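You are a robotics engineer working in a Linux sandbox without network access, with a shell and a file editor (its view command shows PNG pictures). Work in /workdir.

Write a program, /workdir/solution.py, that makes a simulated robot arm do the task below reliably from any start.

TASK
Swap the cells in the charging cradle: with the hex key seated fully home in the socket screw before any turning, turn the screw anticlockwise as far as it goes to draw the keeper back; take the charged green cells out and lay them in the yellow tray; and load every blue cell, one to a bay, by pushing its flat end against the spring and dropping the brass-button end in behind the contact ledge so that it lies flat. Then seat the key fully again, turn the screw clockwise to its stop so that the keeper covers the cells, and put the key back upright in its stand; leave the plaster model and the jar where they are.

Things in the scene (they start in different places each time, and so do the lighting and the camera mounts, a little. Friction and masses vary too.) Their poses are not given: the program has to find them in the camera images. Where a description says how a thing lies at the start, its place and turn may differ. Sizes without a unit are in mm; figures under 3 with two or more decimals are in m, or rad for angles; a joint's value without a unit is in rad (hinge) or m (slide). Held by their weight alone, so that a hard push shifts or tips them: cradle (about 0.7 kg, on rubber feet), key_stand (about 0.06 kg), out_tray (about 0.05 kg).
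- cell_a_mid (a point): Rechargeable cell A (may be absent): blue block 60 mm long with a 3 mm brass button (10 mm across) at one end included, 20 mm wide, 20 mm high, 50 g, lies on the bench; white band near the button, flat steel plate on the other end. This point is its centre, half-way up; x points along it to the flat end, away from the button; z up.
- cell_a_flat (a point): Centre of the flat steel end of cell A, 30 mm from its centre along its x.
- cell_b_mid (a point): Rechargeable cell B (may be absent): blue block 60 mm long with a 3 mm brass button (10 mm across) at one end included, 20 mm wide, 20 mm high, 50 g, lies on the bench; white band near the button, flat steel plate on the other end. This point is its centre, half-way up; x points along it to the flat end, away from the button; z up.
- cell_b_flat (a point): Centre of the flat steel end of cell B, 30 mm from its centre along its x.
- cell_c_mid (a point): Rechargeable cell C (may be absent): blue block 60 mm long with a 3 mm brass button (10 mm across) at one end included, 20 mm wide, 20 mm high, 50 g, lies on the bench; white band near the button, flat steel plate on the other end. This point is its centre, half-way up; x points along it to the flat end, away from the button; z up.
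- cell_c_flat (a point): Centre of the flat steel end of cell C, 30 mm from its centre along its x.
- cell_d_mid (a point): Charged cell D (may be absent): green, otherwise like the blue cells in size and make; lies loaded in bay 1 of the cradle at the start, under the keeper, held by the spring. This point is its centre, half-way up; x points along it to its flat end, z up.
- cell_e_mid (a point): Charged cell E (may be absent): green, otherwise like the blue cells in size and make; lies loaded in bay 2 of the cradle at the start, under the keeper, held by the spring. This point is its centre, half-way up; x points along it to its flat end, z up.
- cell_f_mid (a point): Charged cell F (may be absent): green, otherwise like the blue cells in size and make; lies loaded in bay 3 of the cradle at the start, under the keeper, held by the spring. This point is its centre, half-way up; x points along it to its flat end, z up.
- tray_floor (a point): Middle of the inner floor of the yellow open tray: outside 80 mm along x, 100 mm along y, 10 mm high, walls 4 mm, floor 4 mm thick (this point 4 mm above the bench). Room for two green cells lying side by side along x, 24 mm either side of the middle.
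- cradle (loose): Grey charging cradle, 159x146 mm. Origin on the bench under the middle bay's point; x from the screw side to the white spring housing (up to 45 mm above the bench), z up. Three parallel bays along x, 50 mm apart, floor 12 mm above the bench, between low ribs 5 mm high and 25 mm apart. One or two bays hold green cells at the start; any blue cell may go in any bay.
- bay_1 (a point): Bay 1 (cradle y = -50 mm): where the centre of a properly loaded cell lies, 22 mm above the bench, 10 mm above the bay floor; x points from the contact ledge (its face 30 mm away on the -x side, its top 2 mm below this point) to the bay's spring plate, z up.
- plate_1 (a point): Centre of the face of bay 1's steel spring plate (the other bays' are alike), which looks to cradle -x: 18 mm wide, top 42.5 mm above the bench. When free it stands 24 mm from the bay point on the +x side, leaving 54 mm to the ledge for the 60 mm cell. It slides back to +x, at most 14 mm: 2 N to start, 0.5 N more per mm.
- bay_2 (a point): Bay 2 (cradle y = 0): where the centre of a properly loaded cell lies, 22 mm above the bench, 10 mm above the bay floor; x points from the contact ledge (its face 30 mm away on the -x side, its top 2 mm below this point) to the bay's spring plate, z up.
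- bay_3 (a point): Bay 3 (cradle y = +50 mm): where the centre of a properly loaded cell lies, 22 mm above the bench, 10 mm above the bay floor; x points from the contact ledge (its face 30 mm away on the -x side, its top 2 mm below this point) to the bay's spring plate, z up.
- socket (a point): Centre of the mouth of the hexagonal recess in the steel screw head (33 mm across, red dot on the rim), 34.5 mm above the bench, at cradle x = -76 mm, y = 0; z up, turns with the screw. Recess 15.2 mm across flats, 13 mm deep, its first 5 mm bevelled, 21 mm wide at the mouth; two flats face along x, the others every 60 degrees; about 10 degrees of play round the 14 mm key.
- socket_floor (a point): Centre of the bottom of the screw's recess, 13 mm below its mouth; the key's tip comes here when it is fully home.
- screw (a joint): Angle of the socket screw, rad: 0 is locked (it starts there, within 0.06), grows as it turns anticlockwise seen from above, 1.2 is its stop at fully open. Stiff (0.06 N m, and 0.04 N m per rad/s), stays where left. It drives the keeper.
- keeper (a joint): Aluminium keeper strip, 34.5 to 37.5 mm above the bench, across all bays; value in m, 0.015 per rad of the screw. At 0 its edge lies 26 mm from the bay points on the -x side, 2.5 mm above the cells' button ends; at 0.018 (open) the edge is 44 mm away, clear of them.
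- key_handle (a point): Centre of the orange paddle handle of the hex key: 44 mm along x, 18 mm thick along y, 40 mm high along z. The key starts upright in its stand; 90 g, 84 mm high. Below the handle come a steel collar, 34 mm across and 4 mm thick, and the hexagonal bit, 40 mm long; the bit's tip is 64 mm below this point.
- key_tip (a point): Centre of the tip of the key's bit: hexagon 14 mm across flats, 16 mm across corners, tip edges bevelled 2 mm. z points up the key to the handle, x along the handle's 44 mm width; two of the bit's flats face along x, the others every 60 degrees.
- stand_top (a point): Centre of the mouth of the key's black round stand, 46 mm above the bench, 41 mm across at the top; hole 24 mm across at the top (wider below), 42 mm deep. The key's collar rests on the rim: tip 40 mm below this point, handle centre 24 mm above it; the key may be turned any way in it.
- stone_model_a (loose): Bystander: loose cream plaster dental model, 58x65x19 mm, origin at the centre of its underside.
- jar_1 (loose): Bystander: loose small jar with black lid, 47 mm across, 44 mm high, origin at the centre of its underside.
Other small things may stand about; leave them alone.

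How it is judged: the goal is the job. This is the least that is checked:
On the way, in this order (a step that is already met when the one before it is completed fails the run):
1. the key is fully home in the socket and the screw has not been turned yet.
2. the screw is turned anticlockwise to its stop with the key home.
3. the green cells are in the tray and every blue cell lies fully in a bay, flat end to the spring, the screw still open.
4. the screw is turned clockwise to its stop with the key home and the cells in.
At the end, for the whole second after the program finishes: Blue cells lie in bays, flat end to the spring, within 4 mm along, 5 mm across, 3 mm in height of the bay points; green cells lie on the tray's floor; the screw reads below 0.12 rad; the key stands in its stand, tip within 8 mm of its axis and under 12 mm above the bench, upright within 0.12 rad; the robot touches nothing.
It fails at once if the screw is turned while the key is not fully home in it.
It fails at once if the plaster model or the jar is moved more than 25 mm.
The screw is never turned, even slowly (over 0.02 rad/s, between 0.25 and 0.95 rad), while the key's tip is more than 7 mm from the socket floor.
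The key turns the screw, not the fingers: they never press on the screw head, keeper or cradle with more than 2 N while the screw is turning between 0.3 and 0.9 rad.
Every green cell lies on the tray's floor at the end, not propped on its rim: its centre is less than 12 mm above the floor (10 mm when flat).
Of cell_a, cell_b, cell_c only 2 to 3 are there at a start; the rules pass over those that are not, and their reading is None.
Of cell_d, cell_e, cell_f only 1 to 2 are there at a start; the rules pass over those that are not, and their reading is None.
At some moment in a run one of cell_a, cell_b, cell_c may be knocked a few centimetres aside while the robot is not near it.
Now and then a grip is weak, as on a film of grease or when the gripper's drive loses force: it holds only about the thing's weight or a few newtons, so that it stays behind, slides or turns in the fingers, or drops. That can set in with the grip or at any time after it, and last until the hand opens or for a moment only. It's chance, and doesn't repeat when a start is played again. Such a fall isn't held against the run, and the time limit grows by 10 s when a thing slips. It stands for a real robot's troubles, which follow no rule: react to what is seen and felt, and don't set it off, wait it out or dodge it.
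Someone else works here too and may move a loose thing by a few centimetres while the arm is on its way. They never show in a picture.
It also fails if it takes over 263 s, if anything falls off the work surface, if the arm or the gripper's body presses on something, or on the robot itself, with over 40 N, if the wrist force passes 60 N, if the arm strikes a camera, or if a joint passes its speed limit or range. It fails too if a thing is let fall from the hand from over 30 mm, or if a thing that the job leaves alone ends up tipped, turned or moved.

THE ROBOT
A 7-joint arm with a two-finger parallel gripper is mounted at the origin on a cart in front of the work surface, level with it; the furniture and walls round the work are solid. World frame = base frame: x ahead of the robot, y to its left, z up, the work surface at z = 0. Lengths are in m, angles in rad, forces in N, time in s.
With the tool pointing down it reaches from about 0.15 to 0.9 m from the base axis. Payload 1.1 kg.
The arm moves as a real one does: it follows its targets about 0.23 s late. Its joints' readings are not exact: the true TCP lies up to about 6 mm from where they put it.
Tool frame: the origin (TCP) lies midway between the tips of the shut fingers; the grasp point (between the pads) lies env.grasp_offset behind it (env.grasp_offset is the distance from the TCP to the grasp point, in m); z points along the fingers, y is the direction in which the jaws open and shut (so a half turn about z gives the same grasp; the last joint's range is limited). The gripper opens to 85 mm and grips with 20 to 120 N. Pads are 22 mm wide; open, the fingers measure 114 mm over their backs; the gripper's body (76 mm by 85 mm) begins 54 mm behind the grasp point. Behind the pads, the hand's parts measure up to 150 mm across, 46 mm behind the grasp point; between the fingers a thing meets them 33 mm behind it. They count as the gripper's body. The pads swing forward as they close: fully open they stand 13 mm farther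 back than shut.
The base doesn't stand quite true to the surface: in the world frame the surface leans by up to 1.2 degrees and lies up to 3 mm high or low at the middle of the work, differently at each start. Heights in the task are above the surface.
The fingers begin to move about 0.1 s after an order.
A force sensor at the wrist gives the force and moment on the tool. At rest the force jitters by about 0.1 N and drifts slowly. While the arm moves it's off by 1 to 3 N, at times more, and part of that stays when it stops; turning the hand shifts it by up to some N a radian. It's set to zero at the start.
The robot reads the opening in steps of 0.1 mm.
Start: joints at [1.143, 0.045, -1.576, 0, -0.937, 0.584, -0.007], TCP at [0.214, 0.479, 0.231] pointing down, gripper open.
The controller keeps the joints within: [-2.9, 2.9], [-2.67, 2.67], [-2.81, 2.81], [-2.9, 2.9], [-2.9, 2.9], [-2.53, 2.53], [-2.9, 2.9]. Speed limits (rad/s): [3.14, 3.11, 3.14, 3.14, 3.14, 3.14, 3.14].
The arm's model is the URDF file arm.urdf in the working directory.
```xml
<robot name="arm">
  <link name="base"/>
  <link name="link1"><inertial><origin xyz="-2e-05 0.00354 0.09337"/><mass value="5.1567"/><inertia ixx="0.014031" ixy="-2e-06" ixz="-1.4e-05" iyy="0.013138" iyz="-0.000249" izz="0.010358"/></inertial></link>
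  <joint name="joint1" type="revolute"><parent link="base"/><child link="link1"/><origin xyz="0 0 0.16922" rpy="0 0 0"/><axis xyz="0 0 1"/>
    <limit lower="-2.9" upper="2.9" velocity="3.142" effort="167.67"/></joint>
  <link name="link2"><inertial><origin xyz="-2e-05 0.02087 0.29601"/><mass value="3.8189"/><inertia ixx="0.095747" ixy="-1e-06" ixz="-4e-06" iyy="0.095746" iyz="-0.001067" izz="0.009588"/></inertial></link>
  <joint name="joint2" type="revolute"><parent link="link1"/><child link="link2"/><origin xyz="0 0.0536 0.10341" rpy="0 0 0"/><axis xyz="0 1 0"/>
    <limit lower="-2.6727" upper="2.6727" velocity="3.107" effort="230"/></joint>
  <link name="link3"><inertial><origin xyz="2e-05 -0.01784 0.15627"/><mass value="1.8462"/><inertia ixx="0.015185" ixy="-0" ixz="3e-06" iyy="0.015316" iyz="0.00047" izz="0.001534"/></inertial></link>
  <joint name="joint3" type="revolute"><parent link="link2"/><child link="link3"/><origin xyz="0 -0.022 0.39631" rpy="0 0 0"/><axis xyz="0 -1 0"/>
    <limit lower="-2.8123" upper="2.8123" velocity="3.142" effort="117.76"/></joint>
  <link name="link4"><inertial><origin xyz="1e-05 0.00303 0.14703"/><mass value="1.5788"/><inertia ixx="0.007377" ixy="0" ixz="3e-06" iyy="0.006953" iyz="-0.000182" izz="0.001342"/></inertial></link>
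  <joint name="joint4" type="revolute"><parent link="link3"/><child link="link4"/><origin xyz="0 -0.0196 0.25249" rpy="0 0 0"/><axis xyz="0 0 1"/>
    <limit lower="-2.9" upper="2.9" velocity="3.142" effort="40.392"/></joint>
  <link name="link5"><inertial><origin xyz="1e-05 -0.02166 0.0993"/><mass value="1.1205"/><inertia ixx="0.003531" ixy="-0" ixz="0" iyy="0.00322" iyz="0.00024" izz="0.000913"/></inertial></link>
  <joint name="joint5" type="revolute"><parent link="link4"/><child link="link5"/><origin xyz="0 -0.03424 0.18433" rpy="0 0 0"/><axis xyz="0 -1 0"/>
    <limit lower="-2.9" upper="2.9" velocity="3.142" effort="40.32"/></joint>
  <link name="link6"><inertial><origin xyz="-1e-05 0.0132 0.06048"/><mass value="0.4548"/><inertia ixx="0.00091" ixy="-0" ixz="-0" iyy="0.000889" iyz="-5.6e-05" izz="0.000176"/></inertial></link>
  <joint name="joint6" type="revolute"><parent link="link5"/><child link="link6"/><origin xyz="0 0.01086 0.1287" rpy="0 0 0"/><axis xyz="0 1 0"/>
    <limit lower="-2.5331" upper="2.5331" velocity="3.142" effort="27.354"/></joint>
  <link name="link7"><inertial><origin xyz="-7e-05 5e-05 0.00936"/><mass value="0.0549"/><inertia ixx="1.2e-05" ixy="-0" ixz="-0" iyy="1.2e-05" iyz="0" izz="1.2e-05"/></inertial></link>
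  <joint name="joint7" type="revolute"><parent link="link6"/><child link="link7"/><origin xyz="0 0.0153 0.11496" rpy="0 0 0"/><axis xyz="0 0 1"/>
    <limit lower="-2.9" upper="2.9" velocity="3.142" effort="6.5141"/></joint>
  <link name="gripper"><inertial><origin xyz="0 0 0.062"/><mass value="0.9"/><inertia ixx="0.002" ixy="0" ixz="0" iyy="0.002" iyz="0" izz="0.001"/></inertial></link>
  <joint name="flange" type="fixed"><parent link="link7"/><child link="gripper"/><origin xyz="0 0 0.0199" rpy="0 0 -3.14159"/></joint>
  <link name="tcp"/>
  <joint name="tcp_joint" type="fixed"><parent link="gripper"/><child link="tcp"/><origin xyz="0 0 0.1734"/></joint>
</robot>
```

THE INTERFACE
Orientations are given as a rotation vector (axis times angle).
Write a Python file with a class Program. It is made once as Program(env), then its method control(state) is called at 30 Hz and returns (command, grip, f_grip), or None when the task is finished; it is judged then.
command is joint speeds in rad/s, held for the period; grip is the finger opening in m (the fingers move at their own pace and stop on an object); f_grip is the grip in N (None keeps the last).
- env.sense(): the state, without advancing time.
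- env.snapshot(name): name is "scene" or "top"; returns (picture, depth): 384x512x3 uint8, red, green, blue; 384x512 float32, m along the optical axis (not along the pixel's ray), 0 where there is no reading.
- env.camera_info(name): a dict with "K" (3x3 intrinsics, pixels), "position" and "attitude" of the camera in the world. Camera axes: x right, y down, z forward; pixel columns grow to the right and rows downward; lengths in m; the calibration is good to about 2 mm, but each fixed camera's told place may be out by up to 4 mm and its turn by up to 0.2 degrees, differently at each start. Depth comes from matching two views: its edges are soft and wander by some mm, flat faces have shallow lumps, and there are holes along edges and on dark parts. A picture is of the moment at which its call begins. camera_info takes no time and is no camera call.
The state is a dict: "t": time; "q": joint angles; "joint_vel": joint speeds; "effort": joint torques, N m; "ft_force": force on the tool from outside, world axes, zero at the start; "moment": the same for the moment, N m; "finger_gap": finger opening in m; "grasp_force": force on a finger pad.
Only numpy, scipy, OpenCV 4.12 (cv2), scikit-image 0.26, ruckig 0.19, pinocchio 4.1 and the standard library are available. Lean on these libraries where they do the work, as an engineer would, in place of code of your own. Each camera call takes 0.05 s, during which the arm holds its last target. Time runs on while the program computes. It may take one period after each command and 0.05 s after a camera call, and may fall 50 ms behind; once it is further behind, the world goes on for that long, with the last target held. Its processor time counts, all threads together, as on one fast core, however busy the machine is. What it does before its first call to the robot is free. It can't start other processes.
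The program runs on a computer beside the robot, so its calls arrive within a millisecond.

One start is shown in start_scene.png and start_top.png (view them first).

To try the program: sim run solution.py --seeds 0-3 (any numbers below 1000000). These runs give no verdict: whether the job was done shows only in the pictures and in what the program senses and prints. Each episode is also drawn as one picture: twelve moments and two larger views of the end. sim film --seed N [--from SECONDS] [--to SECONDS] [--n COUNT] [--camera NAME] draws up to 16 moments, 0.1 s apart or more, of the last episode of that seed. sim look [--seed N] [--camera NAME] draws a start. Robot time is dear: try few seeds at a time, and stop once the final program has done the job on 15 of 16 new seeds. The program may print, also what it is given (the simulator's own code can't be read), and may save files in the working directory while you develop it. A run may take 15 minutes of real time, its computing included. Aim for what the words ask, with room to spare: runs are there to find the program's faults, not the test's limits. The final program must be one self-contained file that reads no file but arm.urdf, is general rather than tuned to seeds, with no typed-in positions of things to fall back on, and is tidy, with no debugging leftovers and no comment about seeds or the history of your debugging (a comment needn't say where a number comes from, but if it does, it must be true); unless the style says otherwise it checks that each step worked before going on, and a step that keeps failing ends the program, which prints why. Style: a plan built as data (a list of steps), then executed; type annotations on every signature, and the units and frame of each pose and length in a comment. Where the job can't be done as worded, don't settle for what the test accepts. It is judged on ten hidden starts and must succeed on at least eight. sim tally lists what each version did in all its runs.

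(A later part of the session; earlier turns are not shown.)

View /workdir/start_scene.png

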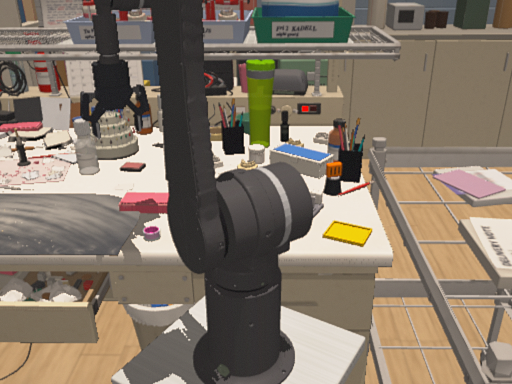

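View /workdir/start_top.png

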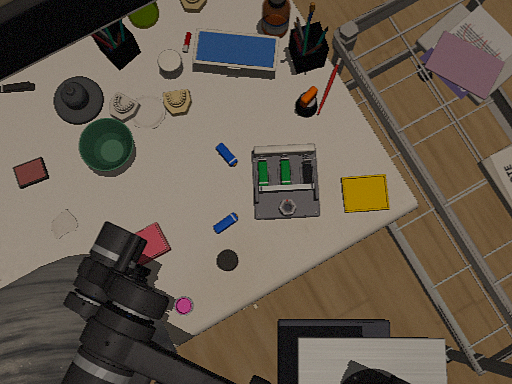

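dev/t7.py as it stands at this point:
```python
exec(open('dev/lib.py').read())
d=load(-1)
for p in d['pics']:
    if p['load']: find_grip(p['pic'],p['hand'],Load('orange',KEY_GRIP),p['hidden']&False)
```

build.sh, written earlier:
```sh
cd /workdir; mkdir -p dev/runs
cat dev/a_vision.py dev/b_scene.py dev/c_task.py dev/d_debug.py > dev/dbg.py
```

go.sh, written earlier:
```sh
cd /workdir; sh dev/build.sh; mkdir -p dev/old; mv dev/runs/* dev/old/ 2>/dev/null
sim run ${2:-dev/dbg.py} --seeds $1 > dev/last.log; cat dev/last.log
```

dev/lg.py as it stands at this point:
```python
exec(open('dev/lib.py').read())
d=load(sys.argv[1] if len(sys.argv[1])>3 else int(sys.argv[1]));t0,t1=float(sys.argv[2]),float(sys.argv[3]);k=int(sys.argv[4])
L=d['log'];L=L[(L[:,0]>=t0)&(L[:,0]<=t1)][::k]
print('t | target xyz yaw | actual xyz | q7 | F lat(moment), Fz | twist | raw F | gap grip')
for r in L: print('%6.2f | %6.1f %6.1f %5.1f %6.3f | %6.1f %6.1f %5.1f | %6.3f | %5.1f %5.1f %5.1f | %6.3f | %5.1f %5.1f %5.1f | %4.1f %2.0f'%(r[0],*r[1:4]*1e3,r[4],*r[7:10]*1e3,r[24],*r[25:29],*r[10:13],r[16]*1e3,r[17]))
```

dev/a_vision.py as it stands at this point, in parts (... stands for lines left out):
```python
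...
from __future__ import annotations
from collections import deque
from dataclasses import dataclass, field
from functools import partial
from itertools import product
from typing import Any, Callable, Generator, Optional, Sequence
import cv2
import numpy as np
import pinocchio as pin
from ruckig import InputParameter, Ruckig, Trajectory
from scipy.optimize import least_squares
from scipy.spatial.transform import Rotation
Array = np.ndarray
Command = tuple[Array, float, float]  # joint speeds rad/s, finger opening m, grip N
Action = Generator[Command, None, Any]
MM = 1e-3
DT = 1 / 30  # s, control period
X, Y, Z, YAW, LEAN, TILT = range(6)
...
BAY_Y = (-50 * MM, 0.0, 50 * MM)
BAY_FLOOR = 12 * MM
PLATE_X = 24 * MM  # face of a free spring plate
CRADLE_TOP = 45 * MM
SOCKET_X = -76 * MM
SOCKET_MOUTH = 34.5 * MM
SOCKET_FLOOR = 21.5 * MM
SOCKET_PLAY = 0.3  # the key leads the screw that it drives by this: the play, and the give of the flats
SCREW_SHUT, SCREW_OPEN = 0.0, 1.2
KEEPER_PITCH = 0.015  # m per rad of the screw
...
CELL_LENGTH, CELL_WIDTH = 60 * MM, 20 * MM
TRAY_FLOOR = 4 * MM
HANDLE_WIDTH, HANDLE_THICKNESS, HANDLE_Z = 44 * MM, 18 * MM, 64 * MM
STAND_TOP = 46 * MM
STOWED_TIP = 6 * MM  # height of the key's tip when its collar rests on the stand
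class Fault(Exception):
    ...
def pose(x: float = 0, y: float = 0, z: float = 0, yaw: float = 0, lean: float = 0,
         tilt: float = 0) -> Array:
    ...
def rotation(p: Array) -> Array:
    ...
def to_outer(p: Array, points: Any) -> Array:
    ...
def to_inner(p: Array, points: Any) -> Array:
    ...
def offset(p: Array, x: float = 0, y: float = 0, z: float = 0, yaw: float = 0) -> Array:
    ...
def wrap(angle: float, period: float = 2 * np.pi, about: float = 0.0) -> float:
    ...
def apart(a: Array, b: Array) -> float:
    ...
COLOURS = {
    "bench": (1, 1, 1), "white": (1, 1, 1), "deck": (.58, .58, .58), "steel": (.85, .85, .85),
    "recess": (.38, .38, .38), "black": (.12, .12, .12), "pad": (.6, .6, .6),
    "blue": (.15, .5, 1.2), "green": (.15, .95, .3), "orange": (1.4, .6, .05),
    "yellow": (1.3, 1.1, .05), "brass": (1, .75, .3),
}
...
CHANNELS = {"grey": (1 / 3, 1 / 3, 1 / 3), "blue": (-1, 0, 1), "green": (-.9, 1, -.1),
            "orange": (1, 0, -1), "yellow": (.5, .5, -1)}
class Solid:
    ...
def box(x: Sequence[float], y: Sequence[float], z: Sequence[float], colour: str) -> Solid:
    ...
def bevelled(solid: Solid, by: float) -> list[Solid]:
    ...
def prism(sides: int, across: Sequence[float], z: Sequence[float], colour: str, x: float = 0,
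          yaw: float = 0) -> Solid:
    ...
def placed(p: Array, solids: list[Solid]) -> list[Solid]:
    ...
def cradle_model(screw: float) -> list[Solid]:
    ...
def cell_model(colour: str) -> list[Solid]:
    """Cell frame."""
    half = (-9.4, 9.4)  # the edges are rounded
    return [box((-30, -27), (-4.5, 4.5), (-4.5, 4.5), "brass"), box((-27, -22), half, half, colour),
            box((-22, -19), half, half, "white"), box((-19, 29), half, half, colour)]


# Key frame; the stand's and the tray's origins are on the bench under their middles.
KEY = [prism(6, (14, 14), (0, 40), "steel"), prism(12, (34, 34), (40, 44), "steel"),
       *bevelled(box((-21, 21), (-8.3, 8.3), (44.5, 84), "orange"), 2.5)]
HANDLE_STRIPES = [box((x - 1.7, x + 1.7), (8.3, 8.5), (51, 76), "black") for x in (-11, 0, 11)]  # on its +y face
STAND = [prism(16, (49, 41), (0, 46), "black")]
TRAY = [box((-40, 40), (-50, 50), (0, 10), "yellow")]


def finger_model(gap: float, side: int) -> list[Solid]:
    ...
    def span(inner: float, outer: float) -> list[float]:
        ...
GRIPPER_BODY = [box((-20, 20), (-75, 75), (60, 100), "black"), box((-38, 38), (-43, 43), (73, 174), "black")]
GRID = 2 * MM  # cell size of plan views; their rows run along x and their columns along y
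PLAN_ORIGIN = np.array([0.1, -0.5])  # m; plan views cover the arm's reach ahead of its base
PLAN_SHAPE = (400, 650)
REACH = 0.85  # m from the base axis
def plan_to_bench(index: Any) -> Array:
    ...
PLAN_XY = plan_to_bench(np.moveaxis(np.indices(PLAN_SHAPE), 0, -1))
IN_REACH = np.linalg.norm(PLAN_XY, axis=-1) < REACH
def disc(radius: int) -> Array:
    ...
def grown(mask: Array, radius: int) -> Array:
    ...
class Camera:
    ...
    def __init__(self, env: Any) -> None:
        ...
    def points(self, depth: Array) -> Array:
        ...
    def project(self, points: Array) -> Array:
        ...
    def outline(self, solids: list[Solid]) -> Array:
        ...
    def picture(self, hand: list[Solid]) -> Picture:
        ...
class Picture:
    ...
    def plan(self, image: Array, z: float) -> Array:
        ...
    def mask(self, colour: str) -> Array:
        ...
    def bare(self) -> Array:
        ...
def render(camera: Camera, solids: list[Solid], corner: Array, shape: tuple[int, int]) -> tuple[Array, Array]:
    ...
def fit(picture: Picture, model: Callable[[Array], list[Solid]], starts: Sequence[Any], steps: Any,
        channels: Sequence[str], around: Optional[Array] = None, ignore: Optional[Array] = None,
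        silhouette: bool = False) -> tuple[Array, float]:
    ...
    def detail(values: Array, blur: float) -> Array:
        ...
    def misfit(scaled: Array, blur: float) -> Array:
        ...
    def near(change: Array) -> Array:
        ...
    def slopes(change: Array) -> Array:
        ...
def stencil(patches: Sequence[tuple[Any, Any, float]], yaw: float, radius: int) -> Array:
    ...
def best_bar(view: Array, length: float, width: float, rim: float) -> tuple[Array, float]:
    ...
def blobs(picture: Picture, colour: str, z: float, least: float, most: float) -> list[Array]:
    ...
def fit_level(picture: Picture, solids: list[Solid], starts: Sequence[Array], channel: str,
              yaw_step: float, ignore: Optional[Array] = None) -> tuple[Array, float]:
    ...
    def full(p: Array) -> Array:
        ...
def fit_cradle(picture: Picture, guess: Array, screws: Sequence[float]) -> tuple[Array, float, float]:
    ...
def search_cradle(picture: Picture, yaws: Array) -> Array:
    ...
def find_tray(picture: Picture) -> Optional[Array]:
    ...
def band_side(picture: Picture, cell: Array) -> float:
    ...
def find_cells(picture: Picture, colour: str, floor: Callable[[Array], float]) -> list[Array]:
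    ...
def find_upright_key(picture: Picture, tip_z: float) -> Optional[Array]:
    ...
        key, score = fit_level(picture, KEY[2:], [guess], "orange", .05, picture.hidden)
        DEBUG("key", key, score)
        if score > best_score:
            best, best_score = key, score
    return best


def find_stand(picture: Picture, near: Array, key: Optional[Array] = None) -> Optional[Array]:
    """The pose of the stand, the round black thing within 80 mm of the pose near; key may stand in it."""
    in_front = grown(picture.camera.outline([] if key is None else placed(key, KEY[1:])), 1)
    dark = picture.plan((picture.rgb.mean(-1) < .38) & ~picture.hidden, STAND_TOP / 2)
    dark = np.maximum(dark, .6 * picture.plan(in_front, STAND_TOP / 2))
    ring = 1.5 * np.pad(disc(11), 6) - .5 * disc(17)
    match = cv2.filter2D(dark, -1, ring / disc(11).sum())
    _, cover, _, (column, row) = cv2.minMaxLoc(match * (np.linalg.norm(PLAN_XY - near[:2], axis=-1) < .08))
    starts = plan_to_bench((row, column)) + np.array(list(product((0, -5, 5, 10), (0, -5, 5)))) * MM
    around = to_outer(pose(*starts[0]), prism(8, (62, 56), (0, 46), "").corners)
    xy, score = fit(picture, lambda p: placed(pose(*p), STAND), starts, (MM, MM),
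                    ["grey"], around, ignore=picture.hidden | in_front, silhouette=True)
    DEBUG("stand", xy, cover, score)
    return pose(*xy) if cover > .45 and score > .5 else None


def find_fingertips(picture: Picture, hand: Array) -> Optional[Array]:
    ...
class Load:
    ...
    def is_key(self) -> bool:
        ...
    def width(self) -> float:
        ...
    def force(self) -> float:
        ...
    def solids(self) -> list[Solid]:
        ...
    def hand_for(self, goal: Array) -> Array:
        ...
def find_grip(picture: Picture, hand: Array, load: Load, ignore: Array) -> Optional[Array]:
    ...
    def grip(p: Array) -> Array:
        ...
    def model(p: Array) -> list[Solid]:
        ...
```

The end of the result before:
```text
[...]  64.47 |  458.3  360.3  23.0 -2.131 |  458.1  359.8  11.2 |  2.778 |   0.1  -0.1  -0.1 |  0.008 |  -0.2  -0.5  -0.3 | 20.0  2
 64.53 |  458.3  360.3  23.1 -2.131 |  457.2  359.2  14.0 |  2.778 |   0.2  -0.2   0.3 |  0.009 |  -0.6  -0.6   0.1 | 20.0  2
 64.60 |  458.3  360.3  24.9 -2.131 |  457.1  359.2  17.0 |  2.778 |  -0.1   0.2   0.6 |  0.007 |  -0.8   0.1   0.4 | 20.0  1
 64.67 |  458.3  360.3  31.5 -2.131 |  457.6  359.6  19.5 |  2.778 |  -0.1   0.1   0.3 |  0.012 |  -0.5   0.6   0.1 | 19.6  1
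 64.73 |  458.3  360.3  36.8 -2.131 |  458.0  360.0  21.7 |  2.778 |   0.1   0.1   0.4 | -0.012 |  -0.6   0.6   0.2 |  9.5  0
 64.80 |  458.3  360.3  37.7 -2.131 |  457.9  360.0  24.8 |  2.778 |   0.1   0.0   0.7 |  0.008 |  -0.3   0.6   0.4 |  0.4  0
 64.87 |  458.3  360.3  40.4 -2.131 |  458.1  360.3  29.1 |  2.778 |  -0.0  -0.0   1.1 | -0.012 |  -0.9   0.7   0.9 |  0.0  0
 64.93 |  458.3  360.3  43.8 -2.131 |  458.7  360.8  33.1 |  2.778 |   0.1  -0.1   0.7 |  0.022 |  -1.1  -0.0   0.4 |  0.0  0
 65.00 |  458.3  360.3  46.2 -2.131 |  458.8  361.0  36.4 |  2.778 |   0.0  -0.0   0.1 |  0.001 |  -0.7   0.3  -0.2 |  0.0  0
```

```bash
cd /workdir && cat > dev/e_drop.py <<'E'

_Dbg = Program
class Program(_Dbg):
    """Dev only: lets go of the nth load of a colour some time after the grasp."""
    def __init__(self, env):
        super().__init__(env)
        k = int(abs(self.camera.position[0]) * 1e7) % 1000 / 1000
        self.drops = [[c, n, a + (b - a) * k] for c, n, a, b in DROPS]; print(self.drops)
        self.n = {}; self.last = None; self.t0 = 0; self.until = -1; self.dropped = None
    def control(self, s):
        if STOP and self.dropped and self.pics and self.pics[-1]['t'] > self.dropped + 1 and self.pics[-1]['load'] is None: self.commands = iter(())
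        c = super().control(s)
        if c is None: return c
        L = self.arm.load
        if L is not None and L is not self.last:
            self.last = L; self.t0 = s['t']; self.n[L.colour] = self.n.get(L.colour, 0) + 1
        for d in self.drops:
            if L is not None and L.colour == d[0] and self.n[d[0]] == d[1] and s['t'] > self.t0 + d[2]:
                d[0] = None; self.until = s['t'] + .45; self.dropped = s['t']; self.w = L.width; print('        DROP', round(s['t'], 1), self.arm.actual())
        if s['t'] < self.until: return c[0], self.w + .002, c[2]
        return c
E
cat > dev/drop.sh <<'E'
cd /workdir; sh dev/build.sh; (cat dev/dbg.py; echo "DROPS = $2"; echo "STOP = $3"; cat dev/e_drop.py) > dev/drp.py; sh dev/go.sh $1 dev/drp.py
E
sh dev/drop.sh 6-11 "[('orange',1,1.2,4.2)]" 1
```

```text
seed 6: ran (49.63 s, 2.54 s of it while the program computed)
  peaks (forces smoothed over 0.04 s; joint_speed as a share of its limit): {'wrist_N': 20.46, 'joint_speed': 0.46}; upsets: ['cell_a knocked at 19.1 s']
  printed:
    dev/runs/1799225448349
    [['orange', 1, 2.6849999999999996]]
       1.6 s  match the arm to the camera
      13.6 s  open the keeper
            DROP 23.2 [ 0.407  0.191  0.152 -0.041  0.     0.864]
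      47.6 s  lay green cell 1 in the tray
seed 7: ran (28.33 s, 2.35 s of it while the program computed)
  peaks (forces smoothed over 0.04 s; joint_speed as a share of its limit): {'wrist_N': 23.29, 'joint_speed': 0.58}
  printed:
    dev/runs/1799225448348
    [['orange', 1, 3.726]]
       1.5 s  match the arm to the camera
      13.3 s  open the keeper
            DROP 23.8 [ 0.449  0.246  0.125 -0.094  0.     0.792]
      24.4 s    the load slipped out of the fingers
      26.3 s  open the keeper
      26.3 s    the key is not to be seen
seed 8: ran (25.7 s, 1.85 s of it while the program computed)
  peaks (forces smoothed over 0.04 s; joint_speed as a share of its limit): {'wrist_N': 21.67, 'joint_speed': 0.55}; upsets: ['cell_c knocked at 15.1 s']
  printed:
    dev/runs/1799225451110
    [['orange', 1, 1.644]]
       1.5 s  match the arm to the camera
      12.5 s  open the keeper
            DROP 20.9 [0.605 0.204 0.132 0.486 0.    0.337]
      21.5 s    the load slipped out of the fingers
      23.8 s  open the keeper
seed 9: ran (50.39 s, 2.51 s of it while the program computed)
  peaks (forces smoothed over 0.04 s; joint_speed as a share of its limit): {'wrist_N': 18.12, 'joint_speed': 0.43}; upsets: ['out_tray was moved 22 mm at 15.4 s', 'cell_c knocked at 37.9 s']
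  printed:
    dev/runs/1799225451088
    [['orange', 1, 3.027]]
       1.6 s  match the arm to the camera
      13.7 s  open the keeper
            DROP 23.6 [0.424 0.17  0.134 0.128 0.    0.834]
      48.4 s  lay green cell 1 in the tray
seed 10: ran (43.73 s, 2.45 s of it while the program computed)
  peaks (forces smoothed over 0.04 s; joint_speed as a share of its limit): {'wrist_N': 23.13, 'joint_speed': 0.46}; upsets: ['cell_b knocked at 15.7 s']
  printed:
    dev/runs/1799225495051
    [['orange', 1, 3.561]]
       1.5 s  match the arm to the camera
      12.6 s  open the keeper
            DROP 22.8 [0.399 0.197 0.126 0.213 0.    0.818]
      30.7 s    the key does not go home
      41.8 s  open the keeper
seed 11: ran (49.74 s, 2.59 s of it while the program computed)
  peaks (forces smoothed over 0.04 s; joint_speed as a share of its limit): {'wrist_N': 20.45, 'joint_speed': 0.65}; upsets: ['cell_c knocked at 22.5 s']
  printed:
    dev/runs/1799225495448
    [['orange', 1, 2.925]]
       1.6 s  match the arm to the camera
      12.6 s  open the keeper
            DROP 23.0 [ 0.453  0.24   0.13  -0.137  0.     0.886]
      47.7 s  lay green cell 1 in the tray
seed 6 drawn, picture: /workdir/pics/film_29_6.png
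seed 7 drawn, picture: /workdir/pics/film_29_7.png
seed 8 drawn, picture: /workdir/pics/film_29_8.png
seed 9 drawn, picture: /workdir/pics/film_29_9.png
seed 10 drawn, picture: /workdir/pics/film_29_10.png
seed 11 drawn, picture: /workdir/pics/film_29_11.png
6 run
```

```bash
cd /workdir && mkdir -p dev/keep && cp dev/runs/*8348.pkl dev/runs/*1110.pkl dev/keep/; for r in 8349 1088 5051 5448; do grep -hE "grip |peck|stop|stow|^[0-9]" dev/runs/*$r.txt | cut -c1-170; echo; done; python dev/lg.py 5051 22.6 31 6; python - <<'E'
exec(open('dev/lib.py').read())
ims=[]
for r in ('8348','1110'):
    d=load(r);p=d['pics'][-1];m=p['pic'].mask('orange')&(np.hypot(*p['pic'].points[...,:2].transpose(2,0,1))<.75)&(p['pic'].points[...,2]>-.02)
    c=np.nanmedian(p['pic'].points[m],0);print(c,m.sum())
    ims+= [overlay(p['pic'],[],c,600,2.5),overlay(p['pic'],[],c,600,7)]
sheet(ims,2)
E
```

View /workdir/pics/a.png

```text
1.6 match the arm to the camera
13.6 open the keeper
        23.9 grip orange [0.0947, -3.6552, -0.0007] 0.842
        29.1 peck [0.8306, 0.1684, 0.3587] [-1.2427, -2.1497, 7.7876]
        33.3 stop 0.0085 0.0919 0.1175 [1.3596, -0.9852, 0.3771]
        38.2 grip orange [-0.0674, 0.7932, -0.0112] 0.7547
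        44.2 stow [0.5677, 0.0914, -1.9143]
47.6 lay green cell 1 in the tray

1.6 match the arm to the camera
13.7 open the keeper
        23.9 grip orange [0.3463, -4.4101, 0.0232] 0.7263
        28.5 peck [1.555, 0.0763, 6.8538] [0.7423, -2.9082, 5.4375]
        30.2 peck [2.6005, -1.0485, 1.4048] [-2.3065, -0.5397, 7.9776]
        34.5 stop -0.0095 0.0849 0.1166 [1.5799, -0.9255, 1.4115]
        39.2 grip orange [-1.223, -0.566, 0.0075] 0.6719
        45.0 stow [0.6191, 0.1515, -0.5605]
48.4 lay green cell 1 in the tray

1.5 match the arm to the camera
12.6 open the keeper
        22.3 grip orange [0.1071, 1.2628, -0.0016] 0.8524
        25.1 peck [1.0413, 0.4053, 23.4452] [-0.8805, -0.5219, 5.7692]
        26.0 peck [4.2118, -1.0212, 21.6611] [-6.169, 2.2265, 23.2943]
30.7   the key does not go home
        33.0 grip orange [-5.8096, -19.5697, 0.2892] 0.7343
        38.7 stow [0.7769, 0.1021, -0.5839]
41.8 open the keeper

1.6 match the arm to the camera
12.6 open the keeper
        23.2 grip orange [0.3742, -1.73, -0.0309] 0.8223
        27.7 peck [0.1242, 0.1668, 8.525] [-2.9501, 0.1898, 5.0501]
        29.4 peck [-0.6271, 0.5755, 2.9892] [-1.6491, -1.4764, 7.923]
        33.6 stop -0.0077 0.0811 0.1058 [-0.0317, -1.2127, 3.0141]
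        38.3 grip orange [1.2306, -2.5457, -0.0129] 0.8262
        43.8 stow [0.499, 0.3843, 1.69]
47.7 lay green cell 1 in the tray

t | target xyz yaw | actual xyz | q7 | F lat(moment), Fz | twist | raw F | gap grip
 22.64 |  398.4  196.5 125.0  0.212 |  398.4  196.7 125.8 | -0.815 |  -0.1  -2.9  -0.4 |  0.019 |   0.4   0.0  -0.3 | 17.2 58
 22.84 |  398.4  196.5 123.9  0.212 |  399.2  196.3 125.3 | -0.812 |  -0.0  -2.9  -0.7 |  0.008 |  -0.4  -0.1  -0.6 | 17.2 58
 23.04 |  398.4  196.5 120.9  0.212 |  396.2  196.6 120.7 | -0.755 |  -0.0  -2.8  -0.0 |  0.015 |   0.1  -0.1   0.1 | 20.0  1
 23.24 |  398.4  196.5 117.4  0.212 |  393.8  196.7 116.4 | -0.596 |   0.1  -2.3  -0.3 |  0.003 |  -0.0  -0.5  -0.2 | 20.0  1
 23.44 |  398.4  196.5 114.0  0.212 |  391.8  196.0 112.0 | -0.367 |   0.1  -1.7  -0.3 |  0.014 |  -0.5   0.8  -0.2 | 16.5 62
 23.64 |  398.4  196.5 111.2  0.212 |  392.9  195.3 109.4 | -0.115 |   0.1  -1.0   0.2 |  0.016 |   0.3  -0.9   0.3 | 16.5 62
 23.84 |  398.4  196.5 110.3  0.212 |  394.7  196.2 109.2 |  0.087 |   0.1  -0.3  -1.5 |  0.005 |  -0.3   0.7  -1.4 | 16.5 62
 24.04 |  398.4  196.5 108.1  0.212 |  396.2  196.9 108.9 |  0.178 |   0.1  -0.1  -1.1 | -0.013 |  -0.2  -0.2  -1.0 | 16.5 62
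 24.24 |  398.4  196.5  96.5  0.212 |  398.2  196.5 108.0 |  0.202 |  -0.1  -0.0  -1.1 |  0.007 |  -0.2  -0.1  -1.0 | 16.5 62
 24.44 |  398.4  196.5  95.3  0.212 |  400.7  197.3 102.3 |  0.206 |   0.1  -0.0  -0.3 |  0.012 |   0.2   0.9  -0.2 | 16.5 62
 24.64 |  398.4  196.5  95.3  0.212 |  399.4  196.8  97.4 |  0.207 |   0.0  -0.1  -0.6 | -0.000 |   0.5   0.5  -0.5 | 16.5 62
 24.84 |  398.4  196.5  93.8  0.212 |  399.2  196.9  96.4 |  0.207 |  -0.0   0.0   0.0 | -0.007 |   0.2   0.5  -0.5 | 16.5 62
 25.04 |  398.5  196.6  99.9  0.212 |  399.6  197.0  95.6 |  0.207 |  -1.2  -0.7   7.6 |  0.023 |  -0.4  -0.6   7.1 | 16.5 63
 25.24 |  398.9  195.8  95.5  0.212 |  399.6  197.0  95.6 |  0.207 |  -1.3  -0.7   7.3 |  0.006 |  -0.4  -0.0   6.8 | 16.5 63
 25.44 |  400.8  192.4  89.6  0.212 |  399.6  197.0  95.6 |  0.207 |  -1.4  -0.6   7.3 |  0.006 |  -0.5  -0.3   6.8 | 16.5 63
 25.64 |  400.9  192.2  89.3  0.212 |  401.5  196.1  94.5 |  0.201 |  -5.1   0.3  19.3 |  0.002 |  -2.4   1.1  18.8 | 16.5 65
 25.84 |  400.7  192.9  99.9  0.212 |  402.6  195.5  94.0 |  0.199 |  -6.2   2.2  23.3 | -0.046 |  -3.4   2.2  22.8 | 16.5 65
 26.04 |  400.2  192.8  94.4  0.212 |  402.4  195.4  94.2 |  0.199 |  -5.3   2.9  17.6 | -0.064 |  -3.4   3.0  17.1 | 16.5 65
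 26.24 |  396.2  192.2  89.6  0.212 |  402.3  195.4  94.3 |  0.199 |  -4.8   2.9  15.4 | -0.053 |  -3.0   2.9  14.9 | 16.5 64
 26.44 |  395.9  192.2  89.3  0.212 |  399.2  193.8  91.1 |  0.200 |  -0.1  -0.0  -1.6 | -0.014 |  -0.9  -0.0  -2.1 | 16.5 62
 26.64 |  395.9  192.2  88.7  0.212 |  396.3  192.4  88.2 |  0.201 |   0.0   0.1  -0.4 |  0.001 |   0.6   0.4  -0.9 | 16.5 62
 26.84 |  395.9  192.2  86.9  0.212 |  396.8  192.6  89.1 |  0.201 |   0.1   0.1  -0.7 | -0.022 |  -0.1   0.3  -1.2 | 16.5 62
 27.04 |  395.9  192.2  85.1  0.212 |  396.4  192.4  88.2 |  0.201 |   0.0   0.1  -0.5 | -0.011 |  -0.2   0.0  -1.0 | 16.5 62
 27.24 |  395.9  192.2  83.3  0.212 |  396.1  192.3  87.4 |  0.201 |  -0.0   0.0  -0.7 | -0.010 |  -0.2   0.1  -1.2 | 16.5 62
 27.44 |  395.9  192.2  81.5  0.212 |  396.7  192.5  85.5 |  0.201 |   0.0   0.0  -0.1 | -0.014 |  -0.1   0.8  -0.6 | 16.5 62
 27.64 |  395.9  192.2  79.7  0.212 |  396.5  192.3  82.8 |  0.201 |  -0.0   0.1  -0.3 | -0.008 |  -0.2   0.2  -0.8 | 16.5 62
 27.84 |  395.9  192.2  77.9  0.212 |  396.3  192.2  80.8 |  0.201 |  -0.8  -0.1   0.4 |  0.014 |  -0.4  -0.1  -0.1 | 16.5 62
 28.04 |  395.6  192.0  76.0  0.212 |  396.0  192.0  78.9 |  0.201 |  -1.8  -0.3   1.3 |  0.019 |  -1.6  -0.2   0.8 | 16.5 62
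 28.24 |  394.9  191.8  74.2  0.212 |  395.7  191.8  77.1 |  0.201 |  -2.9  -0.6   3.1 |  0.020 |  -2.2  -0.2   2.6 | 16.5 63
 28.44 |  394.0  191.5  72.4  0.212 |  395.2  191.5  75.3 |  0.201 |  -3.5  -0.6   3.3 |  0.002 |  -2.9  -0.2   2.8 | 16.5 63
 28.64 |  393.2  191.2  70.6  0.212 |  394.6  191.2  73.5 |  0.201 |  -3.9  -0.7   3.5 |  0.017 |  -3.5   0.0   3.0 | 16.5 63
 28.84 |  392.5  190.9  68.8  0.212 |  394.0  190.9  71.7 |  0.201 |  -4.0  -0.6   3.8 |  0.004 |  -3.4  -0.6   3.3 | 16.5 63
 29.04 |  391.9  190.5  67.3  0.212 |  393.4  190.8  69.9 |  0.201 |  -3.8  -0.9   3.4 |  0.029 |  -3.4  -0.7   2.9 | 16.5 63
 29.24 |  391.3  190.4  67.3  0.212 |  392.7  190.8  68.3 |  0.201 |  -3.4  -0.9   2.9 |  0.004 |  -3.1  -0.9   2.3 | 16.5 63
 29.44 |  391.2  190.3  67.5  0.212 |  392.3  190.7  67.6 |  0.201 |  -2.5  -0.6   2.4 |  0.011 |  -2.2  -0.5   1.9 | 16.5 63
 29.64 |  391.2  190.3  71.2  0.212 |  392.2  190.7  67.5 |  0.201 |  -2.0  -0.7   2.4 |  0.025 |  -1.8  -0.6   1.9 | 16.5 63
 29.84 |  391.2  190.3  77.2  0.212 |  392.3  190.7  68.7 |  0.201 |  -0.7  -0.2  -0.5 |  0.007 |  -1.0   0.0  -1.0 | 16.5 62
 30.04 |  391.2  190.3  83.2  0.212 |  390.9  190.3  74.4 |  0.201 |   0.0   0.1   0.6 |  0.013 |  -0.6  -0.1   0.1 | 16.5 62
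 30.24 |  391.2  190.3  89.2  0.212 |  391.7  190.9  81.9 |  0.201 |   0.0   0.0  -1.2 |  0.015 |   1.0   0.1  -1.7 | 16.5 62
 30.44 |  391.2  190.3  94.4  0.212 |  391.6  191.1  88.2 |  0.201 |   0.1  -0.0  -1.0 | -0.011 |  -0.6   0.2  -1.5 | 16.5 62
 30.64 |  391.2  190.3  95.3  0.212 |  391.6  191.2  93.5 |  0.201 |   0.1   0.1  -0.9 | -0.010 |   0.1   0.4  -1.4 | 16.5 62
 30.84 |  391.2  190.3 108.2  0.212 |  391.3  191.2  95.6 |  0.201 |   0.1  -0.0  -0.3 | -0.017 |  -0.0   0.3  -0.8 | 16.5 62
[0.4456 0.2068 0.0242] 229
[0.4954 0.1624 0.0399] 259
```

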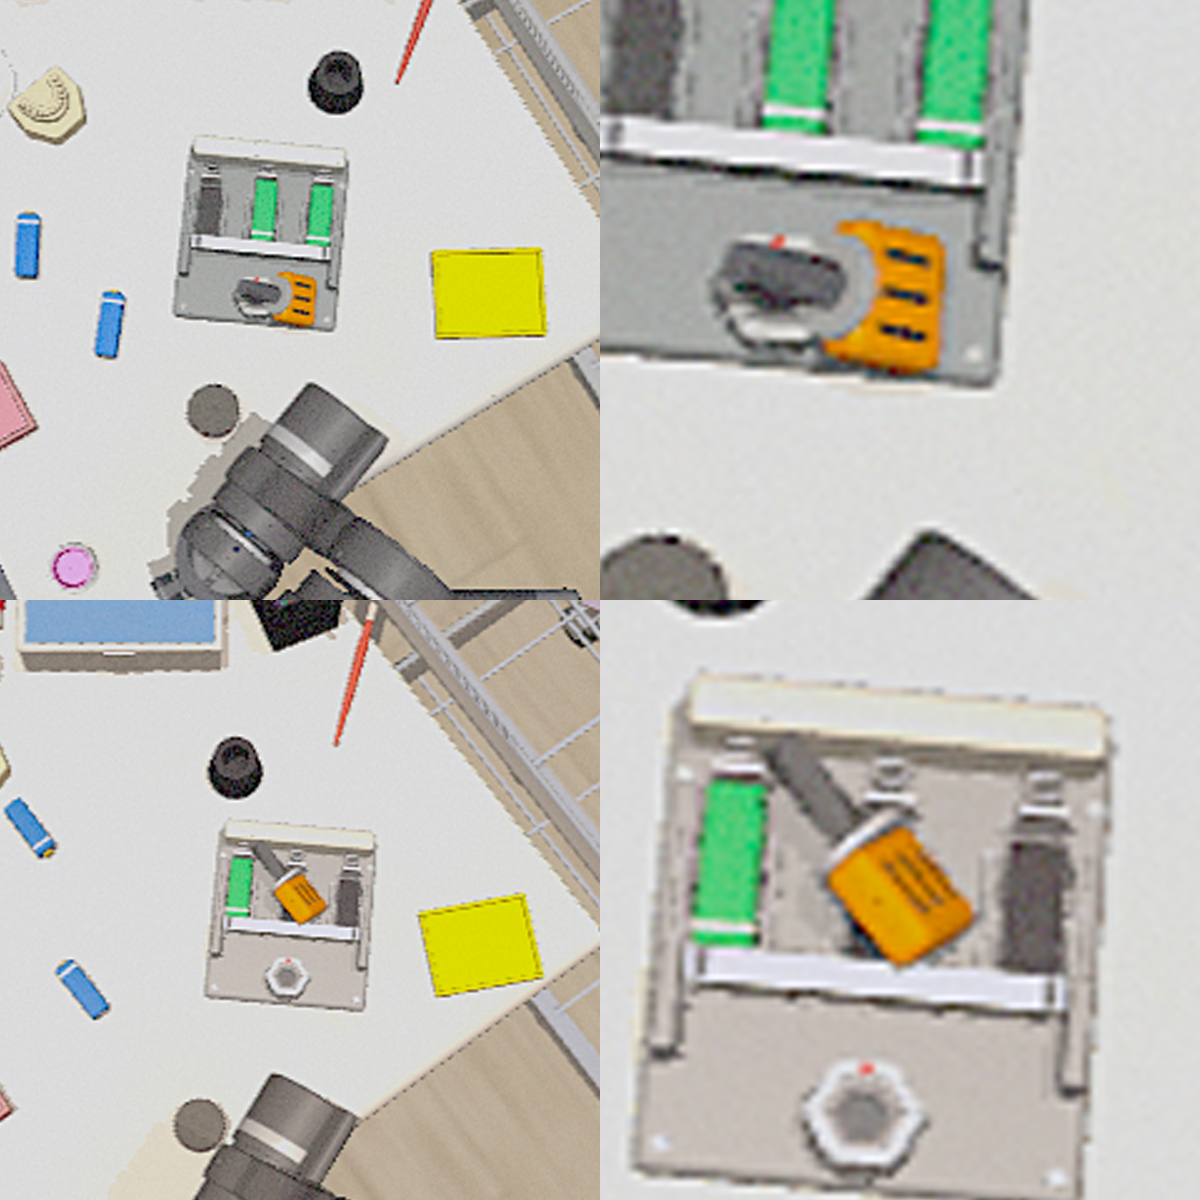

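```bash
cd /workdir && python - <<'E'
p='dev/a_vision.py';s=open(p).read()
s=s.replace('''KEY = [prism(6, (14, 14), (0, 40), "steel"),''','''KEY = [prism(6, (14, 14), (0, 40), "recess"),''')
s=s.replace('''def find_stand(picture''','''def find_fallen_key(picture: Picture, backdrop: list[Solid]) -> Optional[Array]:
    """The pose of the key as it lies on the bench or on the solids backdrop, less its spin about its own axis."""
    views = blobs(picture, "orange", 25 * MM, 500 * MM ** 2, 2800 * MM ** 2)
    orange = picture.plan(picture.mask("orange"), 25 * MM) > .9
    heights = picture.plan(picture.points[..., Z], 25 * MM)
    camera, best, best_score = picture.camera, None, .55
    for view in views:
        seen = (view > 0) & orange & ~np.isnan(heights)
        if seen.sum() < 40:
            continue
        z = max(float(np.median(heights[seen])) - 11 * MM, HANDLE_THICKNESS / 2)  # of the handle's centre
        ray = np.append(PLAN_XY[view > 0].mean(0), 25 * MM) - camera.position
        centre = camera.position + ray * (z - camera.position[Z]) / ray[Z]

        def key_at(p: Array) -> Array:
            """p is the handle's x and y (m) and the key's yaw, lean and spin (rad)."""
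            handle = pose(p[0], p[1], z, p[2], p[3])
            return pose(*to_outer(handle, (0, 0, -HANDLE_Z)), p[2], p[3])

        def model(p: Array) -> list[Solid]:
            key = key_at(p)
            parts = KEY if to_inner(key, camera.position)[Z] > 0 else KEY[::-1]
            return backdrop + placed(key, placed(pose(yaw=p[4] % np.pi), parts))

        starts = [(*centre[:2], *turn) for turn in
                  product(np.arange(16) * np.pi / 8, (1, 1.6, 2.2), np.arange(4) * np.pi / 4)]
        found, score = fit(picture, model, starts, (MM, MM, .03, .06, .08), ["orange", "grey"],
                           prism(12, (125, 125), (0, 1), "").corners + centre, picture.hidden)
        DEBUG("fallen", found, z, score)
        if score > best_score:
            best, best_score = key_at(found), score
    return best


def find_stand(picture''',1)
open(p,'w').write(s)
E
cat > dev/t7.py <<'E'
exec(open('dev/lib.py').read())
import time
ims=[]
for f in sorted(glob.glob('dev/keep/*.pkl')):
    d=pickle.load(open(f,'rb')); cam=Camera.__new__(Camera); vars(cam).update(d['cam'])
    p=d['pics'][-1];pic=Picture(cam,p['rgb'].astype('f4'),p['points'].astype('f8'),p['hidden'])
    cr,sc,_=fit_cradle(pic,p['cradle'],[0,.6,1.2]);S=Scene(pic,cr,sc)
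    B=placed(cr,cradle_model(sc))
    for col in ('green','blue'):
        for c in find_cells(pic,col,S.floor): B+=placed(c,cell_model(col))
    t=time.time();k=find_fallen_key(pic,B);print(k,time.time()-t, find_upright_key(pic,STOWED_TIP))
    if k is not None: ims.append(overlay(pic,placed(k,placed(pose(yaw=1.57),KEY)),to_outer(k,(0,0,.05)),500,6))
sheet(ims,3)
# depth on cells
for f in sorted(glob.glob('dev/old/*.pkl'))[-6:]:
    d=pickle.load(open(f,'rb')); cam=Camera.__new__(Camera); vars(cam).update(d['cam']);out=[]
    for p in d['pics']:
        if p['load'] is not None or p['hand'][TILT] or p['cradle'] is None: continue
        pic=Picture(cam,p['rgb'].astype('f4'),p['points'].astype('f8'),p['hidden']);S=Scene(pic,p['cradle'],0)
        DEBUG=lambda *a:0
        H=pic.plan(pic.points[...,Z],.025)
        for col in ('green','blue'):
            for v in blobs(pic,col,.025,600e-6,4800e-6):
                c=pose(*PLAN_XY[v>0].mean(0));m=cv2.erode(v,disc(2))>0
                out.append(round((np.nanmedian(H[m])-S.floor(c)-.02)*1e3))
    print(out)
E
python dev/t7.py
```

View /workdir/pics/a.png

```text
     green [0.5203 0.1881 0.022  6.1745 0.     0.    ] 0.8796 0.9199 0.9555
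     green [ 0.5257  0.2374  0.022  -0.1091  0.      0.    ] 0.893 0.9514 0.9619
     blue [0.4277 0.3752 0.01   2.9973 0.     0.    ] 0.9559 0.9249 0.8586
     blue [0.4998 0.4485 0.01   3.1076 0.     0.    ] 0.9648 0.9673 0.8432
     fallen [0.4477 0.2117 4.6141 2.281  1.5598] 0.0145 0.7605
     key [0.4364 0.2072 0.006  0.0158 0.     0.    ] 0.4101
[0.4525 0.26   0.0562 4.6141 2.281  0.    ] 1.2262845039367676 None
     green [0.5147 0.2153 0.022  6.085  0.     0.    ] 0.8892 0.926 0.7608
     blue [0.4393 0.3667 0.01   3.7144 0.     0.    ] 0.9686 0.9 0.7195
     blue [0.5957 0.4032 0.01   0.5397 0.     0.    ] 0.8537 0.9122 0.7553
     fallen [0.4981 0.1607 3.7141 1.6    0.5526] 0.0313 0.7994
     key [0.4891 0.1642 0.006  0.7212 0.     0.    ] 0.5516
[0.5519 0.1953 0.0332 3.7141 1.6    0.    ] 1.034649133682251 [0.4891 0.1642 0.006  0.7212 0.     0.    ]
[-9, -4, -7, -5, 0, -9, -9, -5, 3, -4, -3, -5, 3, -3, -4, -7, 2, -6, -11, -5, 3, -5, -8, -4]
[-2, -6, -8, -4, -9, -15, -4, -7, -7, -1, -5, -9, -3, -6, -7]
[-3, -8, -5, -7, -2, -5, -2, -6, -4, 0, -6, -6, -1, -3, -4, -5]
[-5, -9, -10, -4, -8, -10, -10, -4, -1, -11, -8, -6, 0, -12, -8, -6, -2, -6, -7, -3, -1, -10, -6, -5, -3, -8, -6, -7, -1, -4, -7, -8, -3, -5, -7, -6]
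[-4, -8, -8, -7, -5, -7, -5, -7, -7, -10, -7, -8, 5, -12, -7, -7, 3, -11, -6, -7, 3, -9, -8, -7, 2, -5, -5, -7, 1, -5, -4, -6]
[-12, -6, -8, -11, -2, -3, -8, -8, -2, -3, -9, -10, 1, -4, -9, -5, -6, -2, -7, -5, -2, -2, -3, -7, -7, 0, -7, -6]
```

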